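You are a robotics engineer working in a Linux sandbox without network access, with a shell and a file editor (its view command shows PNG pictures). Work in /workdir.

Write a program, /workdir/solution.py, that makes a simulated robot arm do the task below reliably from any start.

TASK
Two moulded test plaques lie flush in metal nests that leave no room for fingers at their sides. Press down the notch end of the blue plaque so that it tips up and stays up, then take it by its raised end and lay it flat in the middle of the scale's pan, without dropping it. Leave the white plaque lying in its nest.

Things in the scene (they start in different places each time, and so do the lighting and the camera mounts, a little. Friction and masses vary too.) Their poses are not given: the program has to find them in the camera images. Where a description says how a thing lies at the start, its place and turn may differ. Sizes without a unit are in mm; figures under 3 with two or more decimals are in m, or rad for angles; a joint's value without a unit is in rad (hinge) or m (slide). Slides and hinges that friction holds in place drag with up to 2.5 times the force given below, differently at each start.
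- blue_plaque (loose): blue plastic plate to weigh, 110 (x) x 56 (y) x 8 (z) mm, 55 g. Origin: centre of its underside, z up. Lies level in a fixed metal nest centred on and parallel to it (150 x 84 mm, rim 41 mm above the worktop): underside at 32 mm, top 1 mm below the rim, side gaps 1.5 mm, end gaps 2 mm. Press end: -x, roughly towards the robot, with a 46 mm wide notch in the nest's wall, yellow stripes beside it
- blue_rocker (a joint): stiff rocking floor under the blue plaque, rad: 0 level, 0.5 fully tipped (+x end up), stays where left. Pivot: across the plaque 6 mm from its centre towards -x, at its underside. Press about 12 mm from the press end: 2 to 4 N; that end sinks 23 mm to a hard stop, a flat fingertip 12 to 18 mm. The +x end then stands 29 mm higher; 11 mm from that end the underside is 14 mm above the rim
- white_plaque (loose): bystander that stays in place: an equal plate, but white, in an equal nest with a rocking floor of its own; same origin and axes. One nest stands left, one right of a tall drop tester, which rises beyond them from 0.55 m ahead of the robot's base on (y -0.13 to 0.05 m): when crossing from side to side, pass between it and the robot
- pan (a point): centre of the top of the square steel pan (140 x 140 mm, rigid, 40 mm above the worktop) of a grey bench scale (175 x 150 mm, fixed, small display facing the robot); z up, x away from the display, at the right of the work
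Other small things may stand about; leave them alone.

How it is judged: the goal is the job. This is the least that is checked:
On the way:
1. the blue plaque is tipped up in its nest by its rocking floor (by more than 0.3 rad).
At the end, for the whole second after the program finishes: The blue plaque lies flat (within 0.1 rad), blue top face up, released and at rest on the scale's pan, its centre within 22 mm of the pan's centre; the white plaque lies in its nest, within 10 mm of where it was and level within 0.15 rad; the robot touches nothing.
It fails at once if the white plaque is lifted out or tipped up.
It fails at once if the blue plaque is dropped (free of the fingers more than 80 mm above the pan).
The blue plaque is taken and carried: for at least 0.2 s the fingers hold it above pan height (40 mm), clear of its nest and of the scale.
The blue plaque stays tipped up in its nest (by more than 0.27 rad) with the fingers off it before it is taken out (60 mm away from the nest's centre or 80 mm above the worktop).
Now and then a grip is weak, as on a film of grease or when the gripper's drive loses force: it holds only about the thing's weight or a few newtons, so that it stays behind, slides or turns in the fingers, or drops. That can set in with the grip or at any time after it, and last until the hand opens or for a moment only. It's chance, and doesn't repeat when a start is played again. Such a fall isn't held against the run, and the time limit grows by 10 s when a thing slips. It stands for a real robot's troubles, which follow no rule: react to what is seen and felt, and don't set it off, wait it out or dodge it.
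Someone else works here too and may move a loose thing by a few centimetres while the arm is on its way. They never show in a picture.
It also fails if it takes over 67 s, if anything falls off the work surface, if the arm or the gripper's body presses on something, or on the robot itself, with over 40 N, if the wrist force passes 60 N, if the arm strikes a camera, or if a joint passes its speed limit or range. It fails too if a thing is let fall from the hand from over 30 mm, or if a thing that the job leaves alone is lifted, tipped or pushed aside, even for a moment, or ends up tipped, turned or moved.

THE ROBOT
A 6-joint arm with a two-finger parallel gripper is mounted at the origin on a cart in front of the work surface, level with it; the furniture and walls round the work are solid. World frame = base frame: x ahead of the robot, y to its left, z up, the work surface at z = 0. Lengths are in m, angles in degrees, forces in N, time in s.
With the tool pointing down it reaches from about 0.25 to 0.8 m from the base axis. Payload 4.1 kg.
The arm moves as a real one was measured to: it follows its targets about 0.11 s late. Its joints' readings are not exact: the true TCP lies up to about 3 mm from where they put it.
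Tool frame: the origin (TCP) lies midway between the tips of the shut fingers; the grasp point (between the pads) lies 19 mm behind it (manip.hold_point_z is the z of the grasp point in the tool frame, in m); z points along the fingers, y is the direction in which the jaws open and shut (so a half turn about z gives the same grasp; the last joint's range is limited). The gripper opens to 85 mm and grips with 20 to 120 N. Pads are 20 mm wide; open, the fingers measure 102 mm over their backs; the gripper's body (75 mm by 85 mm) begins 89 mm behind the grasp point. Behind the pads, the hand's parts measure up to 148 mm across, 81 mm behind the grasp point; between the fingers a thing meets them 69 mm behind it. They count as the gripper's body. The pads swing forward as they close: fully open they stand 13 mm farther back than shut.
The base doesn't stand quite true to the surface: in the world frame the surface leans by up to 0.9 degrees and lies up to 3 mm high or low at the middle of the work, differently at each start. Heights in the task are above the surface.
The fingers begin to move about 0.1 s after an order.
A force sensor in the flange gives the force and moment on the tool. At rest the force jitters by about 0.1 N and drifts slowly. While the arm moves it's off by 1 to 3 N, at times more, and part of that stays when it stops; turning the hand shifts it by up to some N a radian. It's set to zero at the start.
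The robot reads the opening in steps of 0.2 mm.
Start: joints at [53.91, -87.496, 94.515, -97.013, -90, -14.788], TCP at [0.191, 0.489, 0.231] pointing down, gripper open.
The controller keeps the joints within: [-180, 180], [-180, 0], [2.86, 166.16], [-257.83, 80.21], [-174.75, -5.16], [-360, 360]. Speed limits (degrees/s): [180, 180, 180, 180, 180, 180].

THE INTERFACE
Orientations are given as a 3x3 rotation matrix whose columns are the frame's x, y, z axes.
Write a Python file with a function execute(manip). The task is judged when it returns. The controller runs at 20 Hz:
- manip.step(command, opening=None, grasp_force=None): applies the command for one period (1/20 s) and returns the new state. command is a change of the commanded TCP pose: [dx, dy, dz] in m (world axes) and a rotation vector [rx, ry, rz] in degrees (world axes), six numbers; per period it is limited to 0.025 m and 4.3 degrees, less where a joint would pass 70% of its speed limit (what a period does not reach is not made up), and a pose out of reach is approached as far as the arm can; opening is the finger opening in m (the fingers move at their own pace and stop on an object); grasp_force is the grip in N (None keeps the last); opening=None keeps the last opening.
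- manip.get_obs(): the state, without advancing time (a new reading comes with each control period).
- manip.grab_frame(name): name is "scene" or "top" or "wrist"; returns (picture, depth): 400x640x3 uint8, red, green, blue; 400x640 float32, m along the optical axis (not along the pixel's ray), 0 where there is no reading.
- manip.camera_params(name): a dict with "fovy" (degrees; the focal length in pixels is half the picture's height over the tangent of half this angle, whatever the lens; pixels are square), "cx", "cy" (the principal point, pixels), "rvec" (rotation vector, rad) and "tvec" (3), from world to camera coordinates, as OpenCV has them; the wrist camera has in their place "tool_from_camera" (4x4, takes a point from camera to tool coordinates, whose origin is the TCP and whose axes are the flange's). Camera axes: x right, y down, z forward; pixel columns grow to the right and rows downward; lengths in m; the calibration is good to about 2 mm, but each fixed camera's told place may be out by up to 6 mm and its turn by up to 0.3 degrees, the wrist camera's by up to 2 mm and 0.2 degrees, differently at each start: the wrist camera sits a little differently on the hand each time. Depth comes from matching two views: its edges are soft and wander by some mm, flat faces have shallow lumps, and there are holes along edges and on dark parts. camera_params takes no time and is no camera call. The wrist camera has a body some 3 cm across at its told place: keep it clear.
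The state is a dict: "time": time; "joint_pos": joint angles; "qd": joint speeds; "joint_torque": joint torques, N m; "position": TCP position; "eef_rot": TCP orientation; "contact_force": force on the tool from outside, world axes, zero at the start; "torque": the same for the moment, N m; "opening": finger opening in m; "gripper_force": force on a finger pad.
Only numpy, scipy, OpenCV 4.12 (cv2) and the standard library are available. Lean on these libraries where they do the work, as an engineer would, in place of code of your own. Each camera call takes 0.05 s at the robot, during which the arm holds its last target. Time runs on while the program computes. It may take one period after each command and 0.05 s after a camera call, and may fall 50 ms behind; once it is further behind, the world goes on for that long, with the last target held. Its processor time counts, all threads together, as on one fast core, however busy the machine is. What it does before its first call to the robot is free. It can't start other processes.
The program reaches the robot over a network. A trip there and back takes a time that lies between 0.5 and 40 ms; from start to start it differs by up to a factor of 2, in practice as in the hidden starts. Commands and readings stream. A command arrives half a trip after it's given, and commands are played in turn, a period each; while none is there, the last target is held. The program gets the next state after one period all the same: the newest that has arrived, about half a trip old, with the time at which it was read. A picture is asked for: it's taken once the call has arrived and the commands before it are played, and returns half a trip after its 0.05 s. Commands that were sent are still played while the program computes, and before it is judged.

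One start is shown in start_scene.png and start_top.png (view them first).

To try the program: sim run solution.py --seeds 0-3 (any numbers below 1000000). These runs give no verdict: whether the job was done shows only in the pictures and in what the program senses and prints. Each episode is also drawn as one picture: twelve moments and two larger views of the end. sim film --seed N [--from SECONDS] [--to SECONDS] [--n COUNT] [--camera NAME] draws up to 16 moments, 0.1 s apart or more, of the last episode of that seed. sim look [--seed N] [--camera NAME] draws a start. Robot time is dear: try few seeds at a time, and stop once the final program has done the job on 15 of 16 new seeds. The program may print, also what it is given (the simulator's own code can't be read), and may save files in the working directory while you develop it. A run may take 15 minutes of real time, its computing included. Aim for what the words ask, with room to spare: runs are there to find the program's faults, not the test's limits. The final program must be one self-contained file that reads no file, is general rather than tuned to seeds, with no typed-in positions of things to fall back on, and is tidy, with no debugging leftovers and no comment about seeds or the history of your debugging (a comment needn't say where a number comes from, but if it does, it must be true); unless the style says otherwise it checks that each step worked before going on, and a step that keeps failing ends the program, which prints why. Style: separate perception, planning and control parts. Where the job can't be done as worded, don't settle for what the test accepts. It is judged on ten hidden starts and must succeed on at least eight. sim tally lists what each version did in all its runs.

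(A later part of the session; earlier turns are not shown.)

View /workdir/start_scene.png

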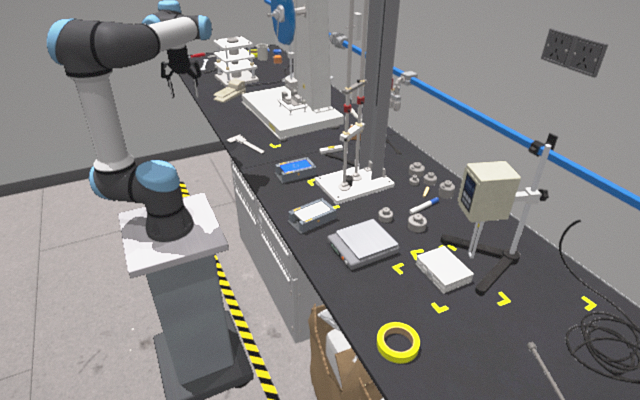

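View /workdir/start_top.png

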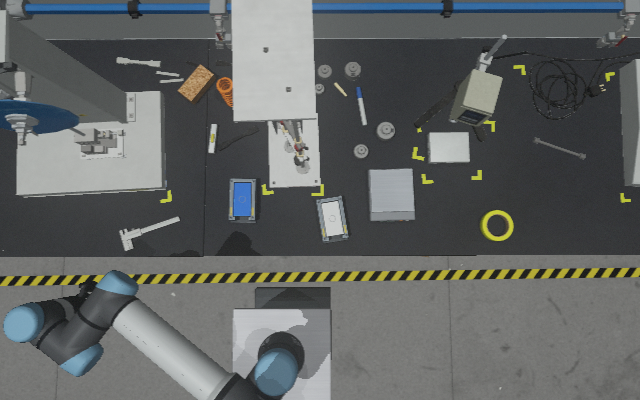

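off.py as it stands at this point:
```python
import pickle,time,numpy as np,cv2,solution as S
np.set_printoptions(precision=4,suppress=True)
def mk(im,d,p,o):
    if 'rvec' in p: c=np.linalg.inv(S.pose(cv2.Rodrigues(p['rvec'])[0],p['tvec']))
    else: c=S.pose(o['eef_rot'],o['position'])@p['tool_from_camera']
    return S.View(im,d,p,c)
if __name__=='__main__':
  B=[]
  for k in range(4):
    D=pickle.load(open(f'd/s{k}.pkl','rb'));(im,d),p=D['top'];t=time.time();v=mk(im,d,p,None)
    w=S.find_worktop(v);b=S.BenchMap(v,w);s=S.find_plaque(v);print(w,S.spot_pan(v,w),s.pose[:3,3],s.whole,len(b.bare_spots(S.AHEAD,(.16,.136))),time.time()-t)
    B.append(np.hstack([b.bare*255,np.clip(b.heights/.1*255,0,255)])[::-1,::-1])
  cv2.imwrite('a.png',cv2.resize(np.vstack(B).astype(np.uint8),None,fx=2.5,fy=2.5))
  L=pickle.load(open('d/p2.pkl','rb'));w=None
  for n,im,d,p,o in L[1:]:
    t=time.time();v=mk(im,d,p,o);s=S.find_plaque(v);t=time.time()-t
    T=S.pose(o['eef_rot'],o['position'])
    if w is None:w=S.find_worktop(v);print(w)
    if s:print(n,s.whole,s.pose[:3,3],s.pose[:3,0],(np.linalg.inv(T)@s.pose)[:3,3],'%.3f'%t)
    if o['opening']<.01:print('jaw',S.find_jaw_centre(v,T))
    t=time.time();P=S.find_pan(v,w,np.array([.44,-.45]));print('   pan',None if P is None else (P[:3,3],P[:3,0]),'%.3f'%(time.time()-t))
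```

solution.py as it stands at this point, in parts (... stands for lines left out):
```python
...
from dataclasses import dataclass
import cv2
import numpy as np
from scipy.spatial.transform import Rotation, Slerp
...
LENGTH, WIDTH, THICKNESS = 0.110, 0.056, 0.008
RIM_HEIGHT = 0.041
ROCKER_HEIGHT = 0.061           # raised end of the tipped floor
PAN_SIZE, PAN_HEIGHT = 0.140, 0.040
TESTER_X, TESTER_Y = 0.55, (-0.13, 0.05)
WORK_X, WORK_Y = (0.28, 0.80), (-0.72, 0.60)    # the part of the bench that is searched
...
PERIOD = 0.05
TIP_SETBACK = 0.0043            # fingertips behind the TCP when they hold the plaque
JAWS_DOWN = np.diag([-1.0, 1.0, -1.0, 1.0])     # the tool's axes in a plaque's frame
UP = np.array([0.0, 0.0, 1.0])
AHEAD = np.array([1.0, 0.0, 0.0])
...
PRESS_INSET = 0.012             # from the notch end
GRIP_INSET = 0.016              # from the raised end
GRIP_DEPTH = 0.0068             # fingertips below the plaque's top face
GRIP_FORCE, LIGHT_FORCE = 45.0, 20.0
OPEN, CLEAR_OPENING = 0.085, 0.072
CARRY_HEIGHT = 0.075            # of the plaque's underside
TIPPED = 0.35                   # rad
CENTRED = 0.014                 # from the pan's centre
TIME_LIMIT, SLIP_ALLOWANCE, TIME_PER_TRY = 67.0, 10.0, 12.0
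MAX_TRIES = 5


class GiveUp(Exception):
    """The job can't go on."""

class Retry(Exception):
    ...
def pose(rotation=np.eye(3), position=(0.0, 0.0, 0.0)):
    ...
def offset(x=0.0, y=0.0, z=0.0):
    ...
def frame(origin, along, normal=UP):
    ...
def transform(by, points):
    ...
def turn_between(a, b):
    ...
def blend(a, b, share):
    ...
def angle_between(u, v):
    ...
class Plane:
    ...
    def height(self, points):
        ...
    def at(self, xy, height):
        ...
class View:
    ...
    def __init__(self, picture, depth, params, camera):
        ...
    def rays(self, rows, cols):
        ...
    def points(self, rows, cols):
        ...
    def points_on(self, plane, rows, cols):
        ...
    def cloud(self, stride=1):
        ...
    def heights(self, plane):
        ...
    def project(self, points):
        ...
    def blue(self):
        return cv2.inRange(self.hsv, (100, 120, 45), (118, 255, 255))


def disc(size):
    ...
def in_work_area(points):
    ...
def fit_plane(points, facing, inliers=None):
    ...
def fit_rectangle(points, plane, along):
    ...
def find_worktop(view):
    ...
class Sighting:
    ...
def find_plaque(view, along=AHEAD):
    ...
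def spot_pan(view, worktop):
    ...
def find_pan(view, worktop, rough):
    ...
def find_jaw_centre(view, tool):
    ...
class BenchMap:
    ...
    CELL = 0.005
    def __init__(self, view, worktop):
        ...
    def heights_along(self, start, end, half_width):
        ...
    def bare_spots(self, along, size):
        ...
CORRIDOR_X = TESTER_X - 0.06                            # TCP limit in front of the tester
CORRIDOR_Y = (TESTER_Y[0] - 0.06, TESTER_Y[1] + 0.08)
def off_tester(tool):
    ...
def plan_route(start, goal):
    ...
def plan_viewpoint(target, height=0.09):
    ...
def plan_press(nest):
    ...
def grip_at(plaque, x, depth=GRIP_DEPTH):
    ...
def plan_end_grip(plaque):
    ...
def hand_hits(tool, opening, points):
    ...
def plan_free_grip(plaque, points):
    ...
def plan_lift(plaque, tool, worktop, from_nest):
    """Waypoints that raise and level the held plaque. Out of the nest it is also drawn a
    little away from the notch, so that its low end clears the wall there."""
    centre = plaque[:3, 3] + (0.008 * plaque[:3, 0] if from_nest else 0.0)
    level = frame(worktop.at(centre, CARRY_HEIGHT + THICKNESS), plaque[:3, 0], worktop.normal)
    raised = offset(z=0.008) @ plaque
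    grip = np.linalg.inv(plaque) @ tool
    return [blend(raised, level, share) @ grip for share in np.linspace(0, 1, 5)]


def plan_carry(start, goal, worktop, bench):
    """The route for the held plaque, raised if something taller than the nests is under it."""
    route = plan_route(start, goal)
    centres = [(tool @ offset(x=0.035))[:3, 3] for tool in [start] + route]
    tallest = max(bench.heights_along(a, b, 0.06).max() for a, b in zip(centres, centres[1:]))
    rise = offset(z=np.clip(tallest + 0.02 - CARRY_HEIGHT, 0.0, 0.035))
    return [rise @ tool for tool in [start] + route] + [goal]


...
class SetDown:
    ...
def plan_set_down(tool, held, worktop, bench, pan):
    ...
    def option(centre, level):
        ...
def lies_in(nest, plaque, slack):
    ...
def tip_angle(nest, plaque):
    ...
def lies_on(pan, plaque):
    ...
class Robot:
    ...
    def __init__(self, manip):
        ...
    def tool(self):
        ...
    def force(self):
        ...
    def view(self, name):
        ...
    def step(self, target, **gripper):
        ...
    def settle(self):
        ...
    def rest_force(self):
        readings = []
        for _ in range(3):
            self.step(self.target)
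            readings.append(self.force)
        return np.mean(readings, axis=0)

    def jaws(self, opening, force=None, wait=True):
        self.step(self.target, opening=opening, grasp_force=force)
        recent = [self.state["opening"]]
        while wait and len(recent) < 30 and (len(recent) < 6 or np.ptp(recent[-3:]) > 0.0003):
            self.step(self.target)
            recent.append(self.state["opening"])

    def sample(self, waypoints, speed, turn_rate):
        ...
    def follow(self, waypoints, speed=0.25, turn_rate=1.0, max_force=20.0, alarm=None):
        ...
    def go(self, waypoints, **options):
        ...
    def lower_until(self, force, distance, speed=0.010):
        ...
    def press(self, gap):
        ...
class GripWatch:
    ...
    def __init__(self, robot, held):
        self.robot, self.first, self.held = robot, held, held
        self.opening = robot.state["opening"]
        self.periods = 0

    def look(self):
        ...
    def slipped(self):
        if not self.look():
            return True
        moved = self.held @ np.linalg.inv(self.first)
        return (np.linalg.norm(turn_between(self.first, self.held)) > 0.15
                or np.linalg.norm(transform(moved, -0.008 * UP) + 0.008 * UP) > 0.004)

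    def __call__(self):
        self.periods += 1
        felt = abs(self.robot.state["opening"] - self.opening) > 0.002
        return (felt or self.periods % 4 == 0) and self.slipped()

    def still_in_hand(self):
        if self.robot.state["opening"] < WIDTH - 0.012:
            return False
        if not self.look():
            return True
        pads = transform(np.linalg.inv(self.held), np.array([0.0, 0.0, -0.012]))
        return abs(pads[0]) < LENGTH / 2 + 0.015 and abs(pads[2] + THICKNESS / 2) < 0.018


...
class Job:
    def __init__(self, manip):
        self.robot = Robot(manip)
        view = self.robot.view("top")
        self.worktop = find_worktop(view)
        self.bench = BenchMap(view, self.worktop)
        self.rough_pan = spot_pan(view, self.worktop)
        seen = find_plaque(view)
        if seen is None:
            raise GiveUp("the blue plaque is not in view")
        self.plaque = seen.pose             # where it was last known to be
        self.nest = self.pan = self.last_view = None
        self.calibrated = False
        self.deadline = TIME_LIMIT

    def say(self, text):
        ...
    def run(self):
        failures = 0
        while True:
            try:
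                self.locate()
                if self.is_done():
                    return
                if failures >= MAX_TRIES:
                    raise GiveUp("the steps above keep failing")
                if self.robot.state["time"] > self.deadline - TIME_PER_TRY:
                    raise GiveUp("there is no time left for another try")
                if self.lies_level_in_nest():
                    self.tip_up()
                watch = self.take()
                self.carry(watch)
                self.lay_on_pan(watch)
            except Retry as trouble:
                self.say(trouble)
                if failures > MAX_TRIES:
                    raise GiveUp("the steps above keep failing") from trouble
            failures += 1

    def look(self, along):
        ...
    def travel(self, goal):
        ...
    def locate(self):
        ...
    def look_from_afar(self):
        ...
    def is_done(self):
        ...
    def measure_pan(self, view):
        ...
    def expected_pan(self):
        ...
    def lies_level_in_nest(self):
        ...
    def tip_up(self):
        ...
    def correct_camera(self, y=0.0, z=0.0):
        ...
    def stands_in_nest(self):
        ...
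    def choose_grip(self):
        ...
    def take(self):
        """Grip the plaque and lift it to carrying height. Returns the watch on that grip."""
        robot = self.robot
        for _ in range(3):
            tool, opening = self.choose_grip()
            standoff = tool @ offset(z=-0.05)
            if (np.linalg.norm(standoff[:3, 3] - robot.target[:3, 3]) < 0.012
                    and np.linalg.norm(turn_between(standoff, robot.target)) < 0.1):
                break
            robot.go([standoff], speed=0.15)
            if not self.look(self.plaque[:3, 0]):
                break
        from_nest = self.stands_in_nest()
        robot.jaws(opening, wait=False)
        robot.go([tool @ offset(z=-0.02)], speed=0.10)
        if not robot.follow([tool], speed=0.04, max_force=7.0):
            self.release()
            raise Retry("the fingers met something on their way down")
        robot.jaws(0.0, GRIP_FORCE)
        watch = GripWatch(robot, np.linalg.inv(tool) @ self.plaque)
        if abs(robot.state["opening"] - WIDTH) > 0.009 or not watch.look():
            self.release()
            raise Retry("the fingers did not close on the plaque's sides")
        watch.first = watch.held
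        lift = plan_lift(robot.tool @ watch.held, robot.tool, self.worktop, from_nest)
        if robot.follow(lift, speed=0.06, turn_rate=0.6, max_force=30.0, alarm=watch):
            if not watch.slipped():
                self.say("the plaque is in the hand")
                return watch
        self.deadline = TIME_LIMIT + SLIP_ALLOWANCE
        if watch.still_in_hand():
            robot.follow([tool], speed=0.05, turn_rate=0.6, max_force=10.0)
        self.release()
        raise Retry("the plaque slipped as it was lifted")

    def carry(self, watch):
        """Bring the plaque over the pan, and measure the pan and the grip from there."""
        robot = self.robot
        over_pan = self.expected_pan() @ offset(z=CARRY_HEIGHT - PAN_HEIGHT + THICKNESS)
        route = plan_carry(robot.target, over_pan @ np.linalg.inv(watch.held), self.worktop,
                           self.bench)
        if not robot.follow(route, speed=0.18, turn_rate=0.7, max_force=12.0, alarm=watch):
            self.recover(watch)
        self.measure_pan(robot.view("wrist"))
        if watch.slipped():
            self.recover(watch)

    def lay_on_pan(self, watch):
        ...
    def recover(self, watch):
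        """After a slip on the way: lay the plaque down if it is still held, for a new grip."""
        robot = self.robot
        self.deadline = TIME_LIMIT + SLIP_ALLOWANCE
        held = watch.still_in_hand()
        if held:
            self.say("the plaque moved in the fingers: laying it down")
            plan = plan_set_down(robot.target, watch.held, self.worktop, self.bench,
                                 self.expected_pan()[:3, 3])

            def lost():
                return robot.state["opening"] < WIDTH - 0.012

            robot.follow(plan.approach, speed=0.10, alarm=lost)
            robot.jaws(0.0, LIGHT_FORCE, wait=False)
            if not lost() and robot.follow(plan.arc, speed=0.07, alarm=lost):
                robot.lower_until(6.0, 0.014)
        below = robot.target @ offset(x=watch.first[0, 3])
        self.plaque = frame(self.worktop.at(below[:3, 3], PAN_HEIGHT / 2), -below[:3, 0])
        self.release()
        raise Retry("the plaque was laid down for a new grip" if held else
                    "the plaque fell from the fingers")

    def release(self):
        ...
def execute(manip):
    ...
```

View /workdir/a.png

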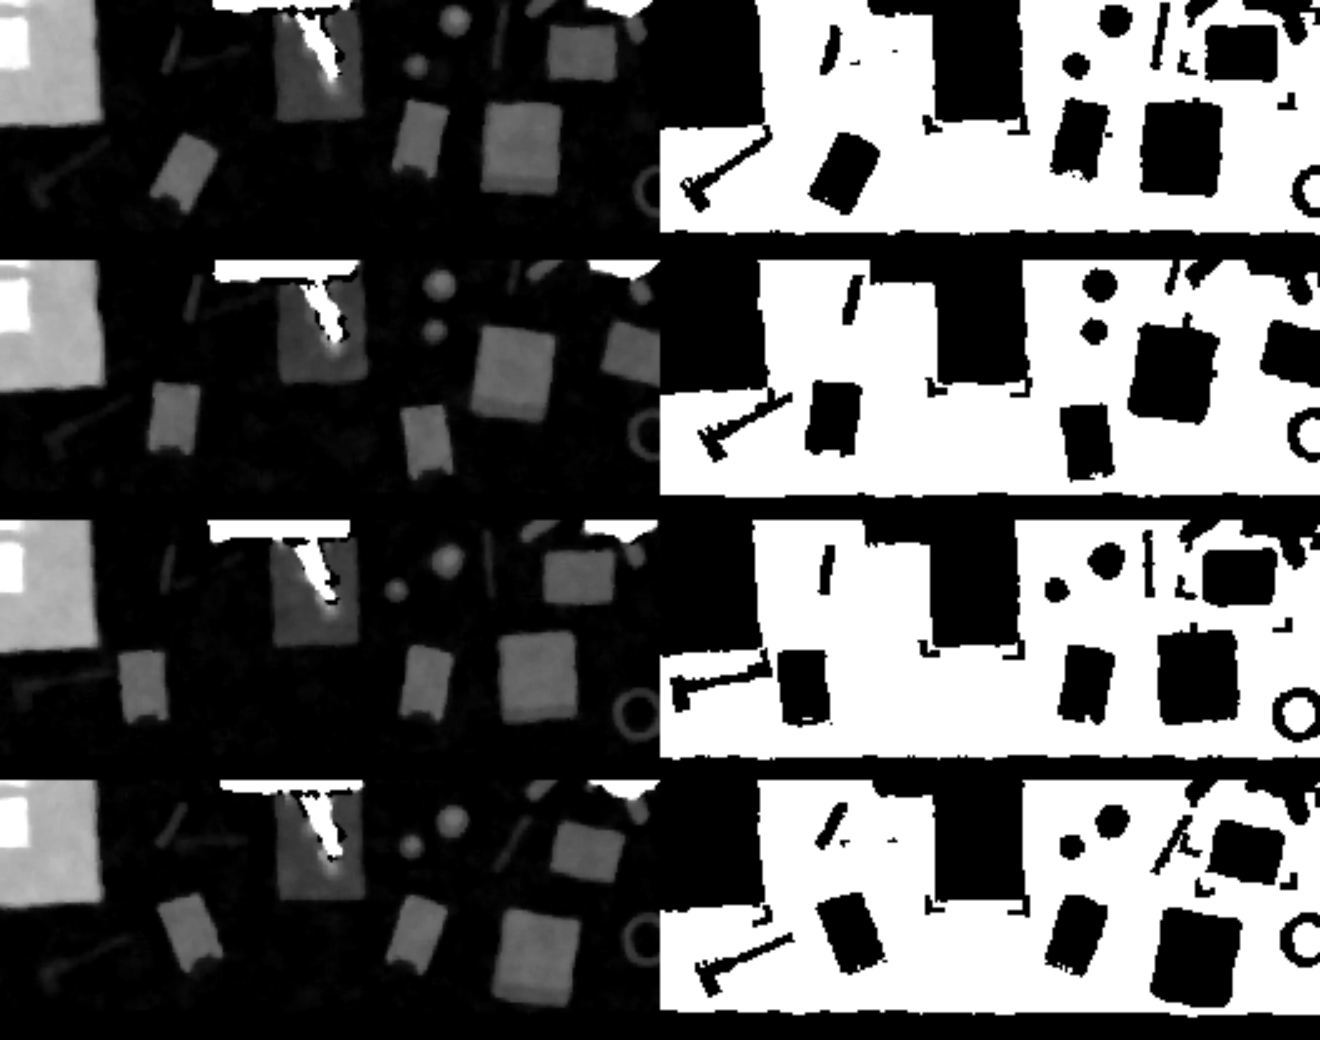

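```bash
cd /workdir; cat > wrap.txt <<'E'

import pickle, os
class Spy:
    def __init__(s,m): s.m=m; s.F=[]; s.S=[]; s.hold_point_z=m.hold_point_z
    def get_obs(s): return s.m.get_obs()
    def camera_params(s,n): return s.m.camera_params(n)
    def step(s,c,**k):
        k=inject(s,k); o=s.m.step(c,**k); s.S.append((o,k)); return o
    def grab_frame(s,n):
        im,d=s.m.grab_frame(n); s.F.append((n,im,d,s.m.camera_params(n),s.m.get_obs())); return im,d
def inject(s,k): return k
def execute(manip):
    s=Spy(manip); j=None
    try:
        j=Job(s); s.job=j; j.run()
    except GiveUp as r: print('stopped:',r)
    finally:
        if j: print('fix',(j.robot.camera_fix*1000).round(1),'nest',j.nest[:3,3].round(3),'pan',None if j.pan is None else j.pan[:3,3].round(3),'rough',j.rough_pan.round(3))
        name='d/r%d.pkl'%(abs(hash(tuple(np.round(s.F[0][3]['tvec'],5))))%100000); print(name)
        pickle.dump((s.F,s.S),open(name,'wb'))
E
cat solution.py wrap.txt > dbg.py; sim run dbg.py --seeds 0-3
```

```text
seed 0: ran (21.32 s, 0.17 s of it while the program computed)
  peaks (forces smoothed over 0.04 s; joint_speed as a share of its limit): {'wrist_N': 15.11, 'joint_speed': 0.43}
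  printed:
     10.1 s: the plaque stands tipped up by 0.50 rad
     14.0 s: the plaque is in the hand
     19.9 s: done: the plaque lies flat on the pan, 0 mm from its centre
    fix [ 0.  -1.8 -0. ] nest [ 0.486 -0.235  0.044] pan [ 0.453 -0.474  0.042] rough [ 0.45  -0.469]
    d/r16020.pkl
seed 1: ran (24.22 s, 0.12 s of it while the program computed)
  peaks (forces smoothed over 0.04 s; joint_speed as a share of its limit): {'wrist_N': 12.92, 'joint_speed': 0.48}
  printed:
      9.3 s: the plaque stands tipped up by 0.50 rad
     13.1 s: the plaque is in the hand
     22.9 s: done: the plaque lies flat on the pan, 0 mm from its centre
    fix [0.  0.7 0.6] nest [0.467 0.295 0.042] pan [ 0.5   -0.481  0.042] rough [ 0.491 -0.471]
    d/r78744.pkl
seed 2: ran (27.59 s, 0.16 s of it while the program computed)
  peaks (forces smoothed over 0.04 s; joint_speed as a share of its limit): {'wrist_N': 15.63, 'joint_speed': 0.49}
  printed:
     10.2 s: the plaque stands tipped up by 0.50 rad
     14.7 s: the plaque slipped as it was lifted
     20.5 s: the plaque is in the hand
     26.2 s: done: the plaque lies flat on the pan, 0 mm from its centre
    fix [ 0.  -0.6  0.6] nest [ 0.515 -0.243  0.04 ] pan [ 0.509 -0.444  0.038] rough [ 0.512 -0.442]
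    d/r47101.pkl
seed 3: ran (23.69 s, 0.15 s of it while the program computed)
  peaks (forces smoothed over 0.04 s; joint_speed as a share of its limit): {'wrist_N': 13.74, 'joint_speed': 0.46}
  printed:
      9.2 s: the plaque stands tipped up by 0.50 rad
     13.0 s: the plaque is in the hand
     22.3 s: done: the plaque lies flat on the pan, 1 mm from its centre
    fix [ 0.  -0.7  1.2] nest [0.481 0.248 0.041] pan [ 0.581 -0.422  0.04 ] rough [ 0.579 -0.426]
    d/r63479.pkl
seed 0 drawn, picture: /workdir/pics/film_9_0.png
seed 1 drawn, picture: /workdir/pics/film_9_1.png
seed 2 drawn, picture: /workdir/pics/film_9_2.png
seed 3 drawn, picture: /workdir/pics/film_9_3.png
4 run
```

View /workdir/pics/film_9_2.png

```bash
cd /workdir; cat > rep.py <<'E'
import sys,pickle,numpy as np,cv2,solution as S
from off import mk
F,St=pickle.load(open(f'd/r{sys.argv[1]}.pkl','rb'));t0,t1=map(float,sys.argv[2:4]);ev=[];I=[]
for n,im,d,p,o in F:
    if t0<=o['time']<=t1:
        T=S.pose(o['eef_rot'],o['position']);s=S.find_plaque(mk(im,d,p,o));m='none'
        if s: h=np.linalg.inv(T)@s.pose;m=f"{s.whole} w{(s.pose[:3,3]*1000).round(1)} n{s.pose[:3,2].round(2)} tool{(h[:3,3]*1000).round(1)} ax{h[:3,0].round(2)}"
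        ev.append((o['time'],'  PIC '+n+' '+m));im=im[...,::-1].copy();cv2.putText(im,'%.2f'%o['time'],(5,30),0,1,(0,0,255),2);I.append(im)
if len(sys.argv)>4:
  for o,k in St[::int(sys.argv[4])]:
    if t0<=o['time']<=t1: ev.append((o['time'],f"{(o['position']*1000).round(1)} F{o['contact_force'].round(1)} op{o['opening']*1000:.1f} g{o['gripper_force']:.1f} {k or ''}"))
for t,m in sorted(ev):print('%.2f'%t,m)
if len(I)>12:I=[I[int(i)] for i in np.linspace(0,len(I)-1,12)]
while len(I)%3:I.append(I[0]*0)
cv2.imwrite('a.png',cv2.resize(np.vstack([np.hstack(I[i:i+3]) for i in range(0,len(I),3)]),None,fx=.75,fy=.75))
E
python3 rep.py 47101 10 27 3
```

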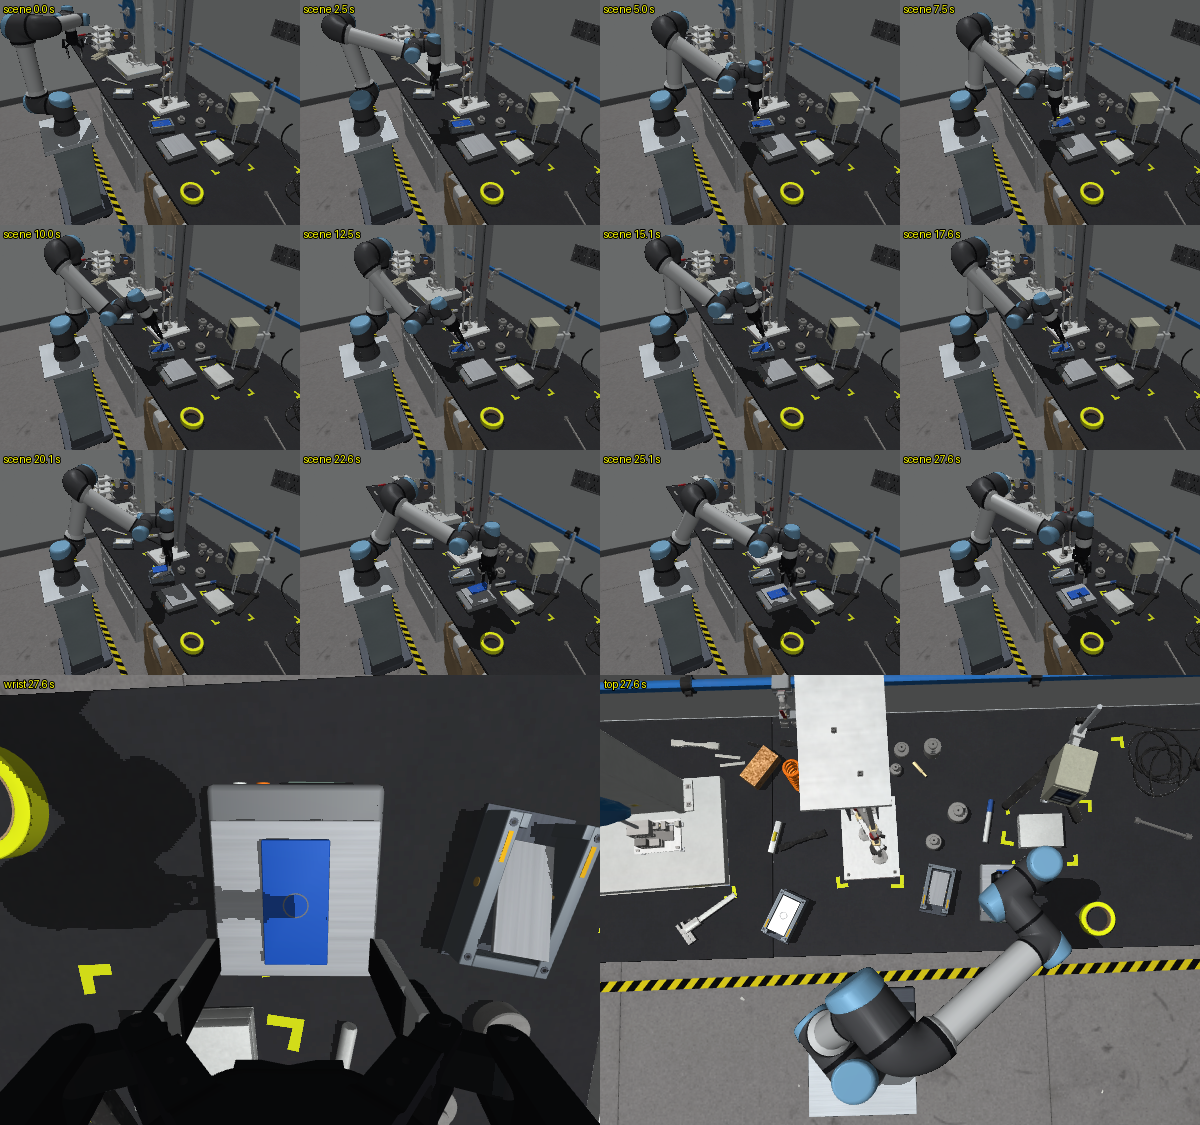

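```text
10.04 [ 528.9 -247.2   94.4] F[-2.6  4.   0.2] op85.1 g0.0 
10.19   PIC wrist True w[ 506.1 -240.4   40.9] n[-0.47  0.1   0.87] tool[47.   0.5 35.3] ax[-1.  0. -0.]
10.24 [ 529.2 -247.2   94.5] F[-2.2  3.6 -0.2] op85.1 g0.0 {'opening': 0.072, 'grasp_force': None}
10.39 [ 529.4 -247.2   94. ] F[-2.5  3.9  0.4] op72.7 g0.0 
10.54 [ 531.  -247.7   87. ] F[-2.1  3.8  0.4] op72.1 g0.0 
10.69 [ 533.5 -248.1   74.5] F[-1.2  4.3  0.1] op72.1 g0.0 
10.84 [ 534.8 -248.3   67.8] F[-2.3  3.  -0.1] op72.1 g0.0 
10.99 [ 535.1 -248.4   67.1] F[-1.8  3.1  0. ] op72.1 g0.0 
11.14 [ 535.3 -248.4   66.9] F[-2.2  3.4  0.1] op72.1 g0.0 
11.29 [ 536.6 -248.7   64.4] F[-2.3  3.9  0.8] op72.1 g0.0 
11.44 [ 539.  -249.2   59.9] F[-2.5  3.3  0.2] op72.1 g0.0 
11.59 [ 541.6 -249.8   55.2] F[-2.   4.1 -0.3] op72.1 g0.0 
11.74 [ 543.8 -250.2   51.1] F[-1.9  3.9  0.4] op72.1 g0.0 
11.89 [ 544.5 -250.4   49.7] F[-1.8  3.6  0.3] op72.1 g0.0 
12.04 [ 544.6 -250.4   49.6] F[-1.8  3.4  0.4] op66.1 g0.0 
12.19 [ 544.7 -250.5   49.9] F[-3.   4.4  3.7] op52.3 g47.7 
12.30   PIC wrist True w[ 506.5 -240.4   40.9] n[-0.46  0.1   0.88] tool[ 39.    0.8 -11.3] ax[-1.    0.    0.02]
12.40 [ 544.7 -250.5   49.9] F[-1.6  3.4  0.4] op55.6 g5.7 
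12.45   PIC wrist True w[ 505.9 -240.3   41.3] n[-0.46  0.1   0.88] tool[ 39.2   0.7 -11.7] ax[-1.   -0.    0.01]
12.55   PIC wrist True w[ 506.5 -240.5   42.2] n[-0.47  0.1   0.88] tool[ 38.6   0.6 -11.5] ax[-1.    0.    0.01]
12.66   PIC wrist True w[ 506.2 -240.4   42.9] n[-0.47  0.1   0.88] tool[ 39.5   0.7 -10.6] ax[-1.  0.  0.]
12.71 [ 544.7 -250.4   53.7] F[-2.1  3.3 -0.3] op55.6 g3.8 
12.76   PIC wrist True w[ 505.9 -240.3   43.4] n[-0.48  0.1   0.87] tool[40.6  0.7 -9.3] ax[-1.    0.   -0.01]
12.86   PIC wrist True w[ 505.7 -240.3   43.7] n[-0.48  0.1   0.87] tool[41.7  0.7 -7.5] ax[-1.   -0.   -0.02]
12.97   PIC wrist True w[ 506.  -240.4   43.5] n[-0.47  0.1   0.88] tool[43.   0.6 -5. ] ax[-1.    0.   -0.03]
13.02 [ 545.9 -250.9   59.4] F[-1.6  3.5  0.1] op50.3 g0.0 
13.17 [ 546.  -250.9   59.9] F[-3.6  3.8  3.2] op14.6 g1.8 
13.32 [ 545.8 -250.8   59.6] F[-2.   3.7  0.1] op0.0 g0.1 {'opening': 0.072, 'grasp_force': None}
13.47 [ 545.9 -250.8   59.7] F[-2.3  4.5  1.5] op13.4 g0.9 
13.62 [ 545.8 -250.8   59.6] F[-2.2  3.7  0. ] op35.8 g0.0 
13.77 [ 545.8 -250.8   59.5] F[-2.2  3.8 -0.3] op58.5 g0.0 
13.92 [ 545.8 -250.8   59.5] F[-2.1  3.8 -0.2] op71.9 g0.0 
14.07 [ 545.7 -250.8   59.6] F[-1.9  3.6 -0.4] op71.9 g0.0 
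14.22 [ 543.6 -250.3   63.7] F[-1.9  4.  -1.3] op71.9 g0.0 
14.37 [ 538.2 -249.2   75.2] F[-1.5  3.3 -0.2] op71.9 g0.0 
14.52 [ 534.  -248.3   84.6] F[-2.1  3.7 -0.2] op71.9 g0.0 
14.67 [ 533.  -248.1   86.5] F[-1.4  4.4  0.2] op71.9 g0.0 
14.82 [ 532.8 -248.    86.8] F[-2.1  3.7 -0.8] op77.9 g0.0 
14.97 [ 531.9 -247.7   95.9] F[-3.5  3.9  0.2] op85.1 g0.0 
15.12 [ 526.3 -246.6  106.8] F[-2.7  3.7  0.3] op85.1 g0.0 
15.27 [ 518.6 -244.5  116.1] F[-2.5  3.4 -0.4] op85.1 g0.0 
15.42 [ 511.1 -242.5  125. ] F[-0.5  3.4  0.4] op85.1 g0.0 
15.57 [ 507.2 -241.4  129.6] F[-1.4  4.   0.5] op85.1 g0.0 
15.72 [ 506.3 -241.1  130. ] F[-1.2  3.3 -0.3] op85.1 g0.0 
15.87   PIC wrist True w[ 509.2 -242.2   41.4] n[-0.42  0.09  0.9 ] tool[-3.1 -0.3 88.6] ax[-0.9  -0.03 -0.43]
15.92 [ 506.2 -241.1  130.1] F[-1.7  3.9 -0.1] op85.1 g0.0 
16.07 [ 507.6 -241.7  128.3] F[-0.7  3.9  0.5] op85.1 g0.0 
16.22 [ 512.8 -243.6  119.1] F[-1.7  2.8  0.9] op85.1 g0.0 
16.37 [ 519.4 -246.   106.7] F[-1.8  3.4  1. ] op85.1 g0.0 
16.52 [ 524.7 -247.9   95.8] F[-2.7  3.  -0.6] op85.1 g0.0 
16.67 [ 526.4 -248.5   92.5] F[-2.2  3.7 -0.5] op85.1 g0.0 
16.82 [ 526.8 -248.6   92.6] F[-2.2  3.2  0. ] op85.1 g0.0 
16.88   PIC wrist True w[ 508.2 -241.8   41.8] n[-0.42  0.09  0.9 ] tool[39.6  0.8 37.5] ax[-1.   -0.01 -0.  ]
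17.02 [ 527.  -248.6   92.5] F[-2.   3.4 -0.2] op79.1 g0.0 
17.18 [ 528.9 -249.1   88.5] F[-2.9  3.2  0.6] op72.1 g0.0 
17.32 [ 533.7 -250.3   77.1] F[-2.1  4.3  0.5] op72.1 g0.0 
17.48 [ 537.5 -251.1   67.8] F[-1.6  3.1 -1.1] op72.1 g0.0 
17.62 [ 538.4 -251.3   65.9] F[-1.9  3.4  0.3] op72.1 g0.0 
17.77 [ 538.6 -251.4   65.7] F[-2.1  3.4  0.4] op72.1 g0.0 
17.93 [ 539.8 -251.7   63.2] F[-2.5  3.6  0.3] op72.1 g0.0 
18.07 [ 541.9 -252.1   58.5] F[-2.   3.9  0.8] op72.1 g0.0 
18.23 [ 544.2 -252.6   53.6] F[-1.6  3.7  0.7] op72.1 g0.0 
18.38 [ 546.1 -252.9   49.4] F[-1.9  4.1  0.3] op72.1 g0.0 
18.52 [ 546.7 -253.1   47.9] F[-2.4  4.   0.1] op72.1 g0.0 
18.68 [ 546.8 -253.1   47.8] F[-2.1  3.6  0.2] op66.1 g0.0 
18.82 [ 546.9 -253.1   48. ] F[-3.   4.6  3. ] op52.3 g48.2 
18.93   PIC wrist True w[ 508.4 -241.8   41.7] n[-0.4   0.08  0.91] tool[ 39.    0.7 -11.3] ax[-1.    0.    0.02]
19.02 [ 546.9 -253.1   48.1] F[-2.2  4.1  1.6] op52.3 g48.1 
19.18   PIC wrist True w[ 508.4 -241.8   43.6] n[-0.41  0.09  0.91] tool[ 39.1   0.6 -10.8] ax[-1.    0.    0.01]
19.23 [ 546.8 -253.1   51.7] F[-1.8  3.8 -0.7] op52.3 g47.9 
19.38 [ 547.2 -253.2   56.1] F[-2.4  4.3 -1.8] op52.3 g47.9 
19.43   PIC wrist True w[ 509.8 -242.3   53. ] n[-0.37  0.08  0.93] tool[ 38.9   0.6 -10.4] ax[-1.  0. -0.]
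19.58 [ 549.2 -253.7   60.2] F[-2.6  3.6 -1.2] op52.3 g47.9 
19.68   PIC wrist True w[ 511.7 -242.9   62.3] n[-0.27  0.05  0.96] tool[ 38.9   0.6 -10.4] ax[-1. -0. -0.]
19.78 [ 550.9 -254.2   64.3] F[-2.5  3.7 -0.9] op52.3 g47.9 
19.93   PIC wrist True w[ 513.1 -243.4   71.8] n[-0.16  0.03  0.99] tool[ 39.5   0.5 -10.4] ax[-1.  0. -0.]
19.98 [ 552.6 -254.8   68.7] F[-1.8  3.5 -0.8] op52.3 g47.9 
20.13 [ 553.  -254.9   71.3] F[-1.2  3.6 -0.9] op52.3 g47.9 
20.19   PIC wrist True w[ 515.  -243.9   80.8] n[-0.05  0.    1.  ] tool[ 39.5   0.5 -10.4] ax[-1.  0. -0.]
20.34 [ 553.5 -255.    73.2] F[-1.4  3.1 -1. ] op52.3 g47.9 
20.49 [ 553.4 -255.    73.3] F[-1.6  3.6 -1.2] op52.3 g47.9 
20.54   PIC wrist True w[ 515.2 -243.9   82.7] n[-0.03 -0.    1.  ] tool[ 39.5   0.5 -10.3] ax[-1.  0. -0.]
20.69   PIC wrist True w[ 515.2 -245.    82.7] n[-0.03 -0.    1.  ] tool[ 39.5   0.5 -10.4] ax[-1.  0. -0.]
20.74 [ 553.3 -257.    73.3] F[-1.8  4.5 -0.6] op52.3 g47.9 
20.89 [ 553.3 -269.9   73.2] F[-1.5  4.2 -0.6] op52.3 g47.9 
20.95   PIC wrist True w[ 514.7 -269.1   82.7] n[-0.03 -0.    1.  ] tool[ 39.5   0.4 -10.3] ax[-1. -0. -0.]
21.10 [ 552.9 -296.    73. ] F[-1.4  5.2 -0.4] op52.3 g47.9 
21.20   PIC wrist True w[ 513.8 -305.2   82.5] n[-0.02 -0.    1.  ] tool[ 39.5   0.4 -10.3] ax[-1.  0. -0.]
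21.30 [ 552.5 -324.3   72.7] F[-1.7  5.9 -1.3] op52.3 g47.9 
21.45   PIC wrist True w[ 513.1 -342.5   82.4] n[-0.02 -0.01  1.  ] tool[ 39.5   0.8 -10.3] ax[-1.  0. -0.]
21.50 [ 552.1 -354.4   72.4] F[-1.3  4.5 -0.8] op52.3 g47.9 
21.65 [ 551.9 -375.8   72.4] F[-2.5  4.4 -0.4] op52.3 g47.9 
21.71   PIC wrist True w[ 512.6 -381.5   82.2] n[-0.01 -0.01  1.  ] tool[ 39.3   0.8 -10.3] ax[-1.  0. -0.]
21.86 [ 551.6 -403.2   72.1] F[-1.3  3.6 -0.2] op52.3 g47.9 
21.96   PIC wrist True w[ 512.4 -417.9   82. ] n[-0.01 -0.01  1.  ] tool[ 39.    0.6 -10.3] ax[-1.  0. -0.]
22.06 [ 551.1 -430.1   71.8] F[-0.9  3.8 -0.7] op52.3 g47.9 
22.21   PIC wrist True w[ 511.9 -440.3   81.8] n[-0.01 -0.01  1.  ] tool[ 39.    0.6 -10.3] ax[-1.  0. -0.]
22.26 [ 550.9 -441.9   71.6] F[-2.1  3.5 -0.5] op52.3 g47.9 
22.42   PIC wrist True w[ 511.9 -441.8   81.8] n[-0.01 -0.01  1.  ] tool[ 39.    0.6 -10.3] ax[-1.  0. -0.]
22.47   PIC wrist True w[ 511.9 -441.8   81.8] n[-0.01 -0.01  1.  ] tool[ 39.    0.6 -10.3] ax[-1.  0. -0.]
22.52 [ 551.  -442.3   71.7] F[-1.9  3.8 -0.5] op52.3 g47.9 
22.67 [ 550.8 -442.7   70.6] F[-2.2  4.  -0.3] op52.3 g47.9 
22.82 [ 549.7 -444.    64.8] F[-1.7  4.1  0.3] op52.3 g47.9 
22.97 [ 548.4 -445.7   56.7] F[-2.7  3.6 -0.6] op52.3 g47.9 
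23.12 [ 548.2 -446.    48.4] F[-2.4  3.2 -0.1] op52.3 g47.9 
23.27 [ 548.1 -445.9   42.4] F[-1.8  3.8 -0.5] op52.3 g47.9 
23.42 [ 548.1 -445.9   41.3] F[-2.3  4.  -0.3] op52.3 g47.9 
23.57 [ 548.1 -446.    41.2] F[-2.2  3.5 -0.1] op52.3 g47.9 
23.72 [ 548.2 -446.    40.7] F[-2.5  3.6  0.3] op52.3 g47.9 
23.87 [ 548.2 -446.    39.3] F[-1.8  3.4  0.4] op52.3 g47.9 
24.02 [ 548.2 -446.    37.8] F[-1.8  3.8 -0. ] op52.3 g47.9 
24.17 [ 548.2 -446.    36.3] F[-2.6  4.8  5.5] op52.3 g48.5 
24.32 [ 548.3 -446.1   36.3] F[-1.6  3.4  0.8] op52.3 g48.0 
24.47 [ 548.2 -446.    36.3] F[-1.6  3.4  0.6] op71.5 g0.0 
24.62 [ 548.2 -446.    36.3] F[-1.6  3.6  0.6] op71.9 g0.0 
24.77 [ 548.1 -446.    36.9] F[-2.   3.8 -0.2] op71.9 g0.0 
24.92 [ 548.  -446.    44.5] F[-2.   3.9 -1.3] op71.9 g0.0 
25.07 [ 548.1 -446.3   58.2] F[-2.7  3.8 -0.3] op71.9 g0.0 
25.22 [ 548.2 -446.4   65.6] F[-1.8  3.8 -0.4] op71.9 g0.0 
25.37 [ 548.1 -446.4   66.3] F[-2.1  3.8 -0.8] op71.9 g0.0 {'opening': 0.085, 'grasp_force': None}
25.52 [ 547.9 -446.2   68. ] F[-2.2  3.4 -1.3] op84.5 g0.0 
25.67 [ 547.4 -446.1   88.6] F[ 0.4  3.4 -0.2] op85.1 g0.0 
25.82 [ 526.8 -445.1  115.2] F[-2.6  4.1  0.4] op85.1 g0.0 
25.97 [ 511.4 -444.3  127.3] F[-2.8  3.7  0.6] op85.1 g0.0 
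26.12 [ 509.4 -444.   128.4] F[-1.5  3.3 -0.1] op85.1 g0.0 
26.22   PIC wrist True w[ 508.8 -444.    46.7] n[-0.01 -0.01  1.  ] tool[ 0.5 -0.1 81.6] ax[-1.    0.   -0.01]
```

```bash
cd /workdir; python3 - <<'E'
s=open('solution.py').read()
def rep(a,b):
    global s
    assert s.count(a)==1,a
    s=s.replace(a,b)
rep('''    centre = plaque[:3, 3] + (0.008 * plaque[:3, 0] if from_nest else 0.0)
    level = frame(worktop.at(centre, CARRY_HEIGHT + THICKNESS), plaque[:3, 0], worktop.normal)
    raised = offset(z=0.008) @ plaque
''','''    along = frame(np.zeros(3), plaque[:3, 0])[:3, 0]
    draw = along * (0.016 if from_nest else 0.0)
    centre = worktop.at(plaque[:3, 3] + draw, CARRY_HEIGHT + THICKNESS)
    level = frame(centre, along, worktop.normal)
    raised = offset(*(0.008 * UP + draw / 6)) @ plaque
''')
rep('''        self.opening = robot.state["opening"]
        self.periods = 0
''','''        self.periods = 0
''')
rep('''    def __call__(self):
        self.periods += 1
        felt = abs(self.robot.state["opening"] - self.opening) > 0.002
        return (felt or self.periods % 4 == 0) and self.slipped()
''','''    def feels_weak(self):
        state = self.robot.state
        return state["gripper_force"] < GRIP_FORCE / 2 or abs(state["opening"] - WIDTH) > 0.009

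    def is_sound(self):
        return not (self.slipped() or self.feels_weak())

    def __call__(self):
        """The alarm for a move: feels every period, looks every fourth."""
        self.periods += 1
        return self.feels_weak() or (self.periods % 4 == 0 and self.slipped())
''')
rep('''        if abs(robot.state["opening"] - WIDTH) > 0.009 or not watch.look():
            self.release()
            raise Retry("the fingers did not close on the plaque's sides")
''','''        if watch.feels_weak() or not watch.look():
            self.release()
            raise Retry("the fingers did not get a firm grip on the plaque's sides")
''')
rep('''        if robot.follow(lift, speed=0.06, turn_rate=0.6, max_force=30.0, alarm=watch):
            if not watch.slipped():
                self.say("the plaque is in the hand")
                return watch
        self.deadline = TIME_LIMIT + SLIP_ALLOWANCE
        if watch.still_in_hand():
            robot.follow([tool], speed=0.05, turn_rate=0.6, max_force=10.0)
        self.release()
        raise Retry("the plaque slipped as it was lifted")
''','''        lifted = robot.follow(lift, speed=0.06, turn_rate=0.6, max_force=30.0, alarm=watch)
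        if lifted and watch.is_sound():
            self.say("the plaque is in the hand")
            return watch
        if watch.still_in_hand():
            way_back = [waypoint for waypoint in lift[::-1] if waypoint[2, 3] < robot.target[2, 3]]
            robot.follow(way_back + [tool], speed=0.06, turn_rate=0.8, max_force=10.0,
                         alarm=watch.feels_empty)
        self.release()
        raise Retry("the grip gave way as the plaque was lifted")
''')
rep('''        route = plan_carry(robot.target, over_pan @ np.linalg.inv(watch.held), self.worktop,
                           self.bench)
        if not robot.follow(route, speed=0.18, turn_rate=0.7, max_force=12.0, alarm=watch):
            self.recover(watch)
        self.measure_pan(robot.view("wrist"))
        if watch.slipped():
            self.recover(watch)
''','''        for _ in range(3):
            route = plan_carry(robot.target, over_pan @ np.linalg.inv(watch.held), self.bench)
            arrived = robot.follow(route, speed=0.18, turn_rate=0.7, max_force=12.0, alarm=watch)
            if arrived:
                self.measure_pan(robot.view("wrist"))
            if not watch.is_sound():
                break
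            if arrived:
                return
            self.say("stopped on the way, but the grip is sound")
        self.recover(watch)
''')
rep("def plan_carry(start, goal, worktop, bench)","def plan_carry(start, goal, bench)")
rep('''    def still_in_hand(self):
        if self.robot.state["opening"] < WIDTH - 0.012:
''','''    def feels_empty(self):
        return self.robot.state["opening"] < WIDTH - 0.012

    def still_in_hand(self):
        if self.feels_empty():
''')
rep('''
            def lost():
                return robot.state["opening"] < WIDTH - 0.012

            robot.follow(plan.approach, speed=0.10, alarm=lost)
            robot.jaws(0.0, LIGHT_FORCE, wait=False)
            if not lost() and robot.follow(plan.arc, speed=0.07, alarm=lost):
''','''            robot.follow(plan.approach, speed=0.10, alarm=watch.feels_empty)
            robot.jaws(0.0, LIGHT_FORCE, wait=False)
            if robot.follow(plan.arc, speed=0.07, alarm=watch.feels_empty):
''')
rep('''        self.deadline = TIME_LIMIT + SLIP_ALLOWANCE
        held =''','''        held =''')
rep("        self.deadline = TIME_LIMIT\n","")
rep("self.deadline - TIME_PER_TRY","TIME_LIMIT - TIME_PER_TRY")
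rep("TIME_LIMIT, SLIP_ALLOWANCE, TIME_PER_TRY = 67.0, 10.0, 12.0","TIME_LIMIT, TIME_PER_TRY = 67.0, 9.0")
open('solution.py','w').write(s)
E
cat > mk.sh <<'E'
#!/bin/bash
# mk.sh Y OPENING PERIODS : loosen the jaws once when the carried plaque passes y
cat solution.py wrap.txt > dbg.py
cat >> dbg.py <<F
ST={'n':None,'over':False}
def inject(s,k):
    o=s.m.get_obs()
    if ST['over']: return k
    if ST['n'] is None and o['gripper_force']>30 and o['opening']>.04 and o['position'][1]<$1 and o['position'][2]>.06:
        ST['n']=0; print('INJECT',o['time'])
    if ST['n'] is None: return k
    ST['n']+=1
    if (k.get('opening') or 0)>.06: ST['over']=True; return k
    if ST['n']>$3: ST['over']=True; return dict(opening=0.0)
    return dict(opening=$2)
F
E
chmod +x mk.sh; ./mk.sh 0.05 0.0565 5; sim run dbg.py --seeds 1;  ./mk.sh -0.2 0.0565 5; sim run dbg.py --seeds 3
```

```text
seed 1: stopped at 45.85 s: the program stopped with an error, or used up its computing time (45.85 s, 0.37 s of it while the program computed)
  peaks (forces smoothed over 0.04 s; joint_speed as a share of its limit): {'wrist_N': 19.96, 'joint_speed': 0.45}
  printed:
    Traceback (most recent call last):
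      File "/workdir/dbg.py", line 887, in execute
        pickle.dump((s.F,s.S),open(name,'wb'))
        ~~~~~~~~~~~^^^^^^^^^^^^^^^^^^^^^^^^^^^
    OSError: [Errno 27] File too large
      9.3 s: the plaque stands tipped up by 0.50 rad
     13.1 s: the plaque is in the hand
     14.2 s: the plaque moved in the fingers: laying it down
     18.8 s: the plaque was laid down for a new grip
     27.0 s: the plaque is in the hand
    INJECT 28.2167
     30.1 s: the plaque fell from the fingers
     37.9 s: the plaque is in the hand
     45.9 s: done: the plaque lies flat on the pan, 1 mm from its centre
    fix [0.  0.4 0.6] nest [0.467 0.294 0.042] pan [ 0.501 -0.482  0.042] rough [ 0.491 -0.471]
    d/r78744.pkl
seed 1 drawn, picture: /workdir/pics/film_10_1.png
1 run
seed 3: stopped at 30.18 s: the program stopped with an error, or used up its computing time (30.18 s, 0.07 s of it while the program computed)
  peaks (forces smoothed over 0.04 s; joint_speed as a share of its limit): {'wrist_N': 12.64, 'joint_speed': 0.44}
  printed:
    Traceback (most recent call last):
      File "/workdir/dbg.py", line 887, in execute
        pickle.dump((s.F,s.S),open(name,'wb'))
        ~~~~~~~~~~~^^^^^^^^^^^^^^^^^^^^^^^^^^^
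    OSError: [Errno 27] File too large
      9.2 s: the plaque stands tipped up by 0.50 rad
     13.1 s: the plaque is in the hand
    INJECT 16.475
     18.3 s: the plaque fell from the fingers
     24.2 s: the plaque is in the hand
     30.2 s: done: the plaque lies flat on the pan, 1 mm from its centre
    fix [0.  0.1 1.2] nest [0.481 0.249 0.041] pan [ 0.581 -0.421  0.04 ] rough [ 0.579 -0.426]
    d/r63479.pkl
seed 3 drawn, picture: /workdir/pics/film_11_3.png
1 run
```

```bash
cd /workdir; python3 - <<'E'
s=open('wrap.txt').read()
s=s.replace("pickle.dump((s.F,s.S),open(name,'wb'))","pickle.dump(([(n,cv2.imencode('.jpg',im,[1,95])[1],cv2.imencode('.png',(d*2000).astype(np.uint16))[1],p,o) for n,im,d,p,o in s.F],s.S),open(name,'wb'))")
open('wrap.txt','w').write(s)
s=open('rep.py').read()
s=s.replace("        T=S.pose","        im=cv2.imdecode(im,1);d=cv2.imdecode(d,-1).astype(np.float32)/2000\n        T=S.pose")
open('rep.py','w').write(s)
E
rm d/r*.pkl; sim film --seed 1 --from 13 --to 37 --n 16 --camera wrist; sim film --seed 3 --from 16.3 --to 24 --n 16 --camera wrist; wc solution.py
```

```text
picture: /workdir/pics/part_0_1.png
picture: /workdir/pics/part_1_3.png
  867  4304 37923 solution.py
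```

View /workdir/pics/part_0_1.png

View /workdir/pics/part_1_3.png

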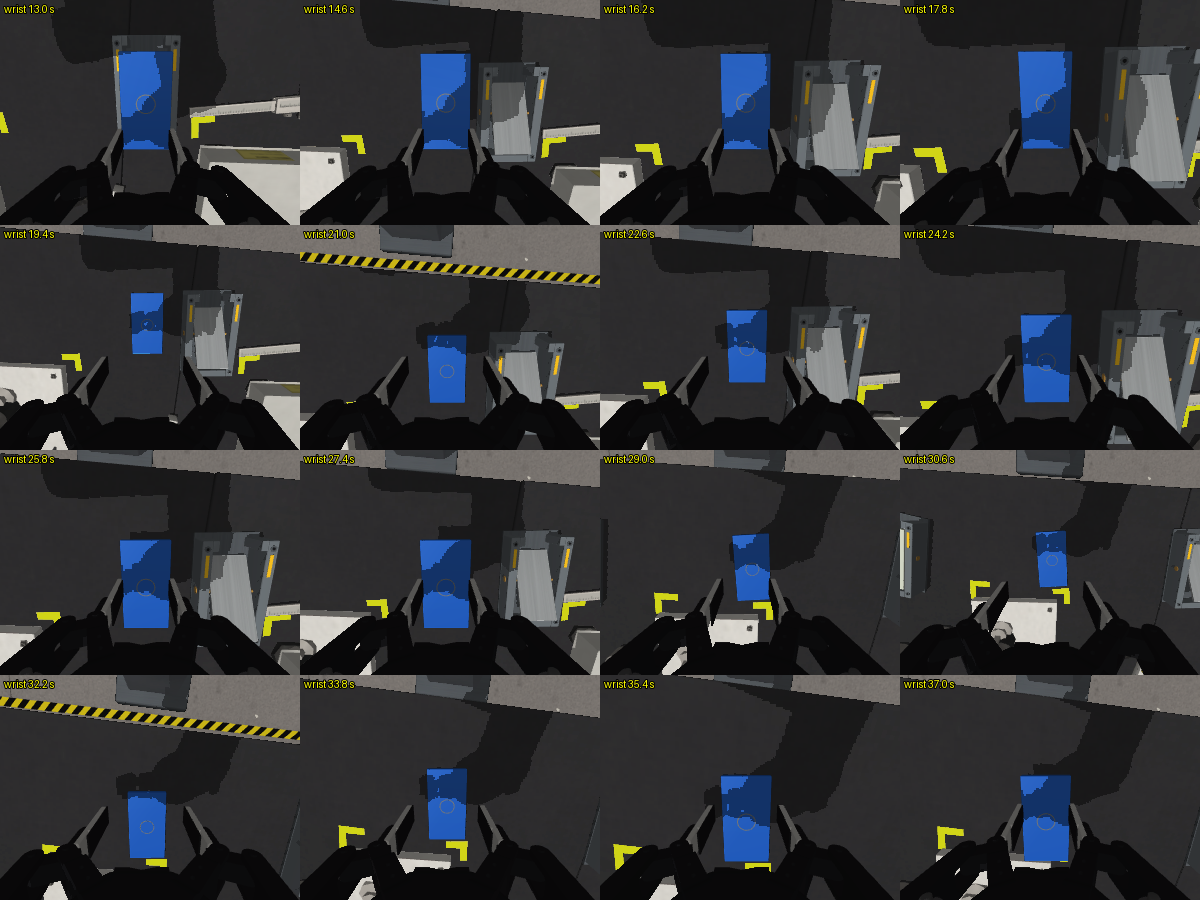

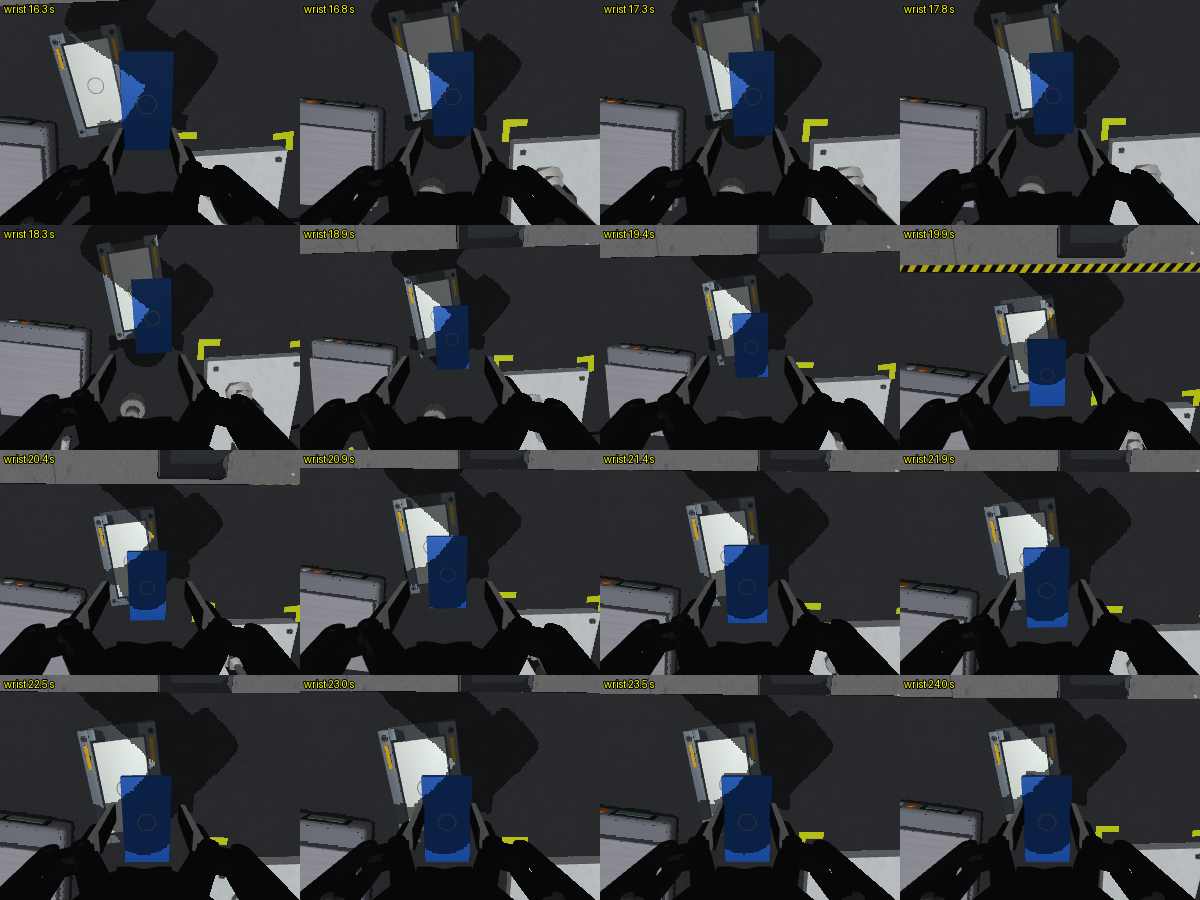

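```bash
cd /workdir; sed -i 's/(100, 120, 45)/(100, 120, 32)/' solution.py; ./mk.sh -0.30 0.0556 1000; sim run dbg.py --seeds 3
```

```text
seed 3: ran (27.55 s, 0.23 s of it while the program computed)
  peaks (forces smoothed over 0.04 s; joint_speed as a share of its limit): {'wrist_N': 14.09, 'joint_speed': 0.44}
  printed:
      9.2 s: the plaque stands tipped up by 0.50 rad
     13.1 s: the plaque is in the hand
    INJECT 17.375
     17.9 s: the plaque moved in the fingers: laying it down
     25.2 s: the plaque was laid down for a new grip
     26.1 s: done: the plaque lies flat on the pan, 6 mm from its centre
    fix [ 0.  -0.7  1.2] nest [0.481 0.248 0.041] pan [ 0.581 -0.421  0.04 ] rough [ 0.579 -0.426]
    d/r63479.pkl
seed 3 drawn, picture: /workdir/pics/film_12_3.png
1 run
```

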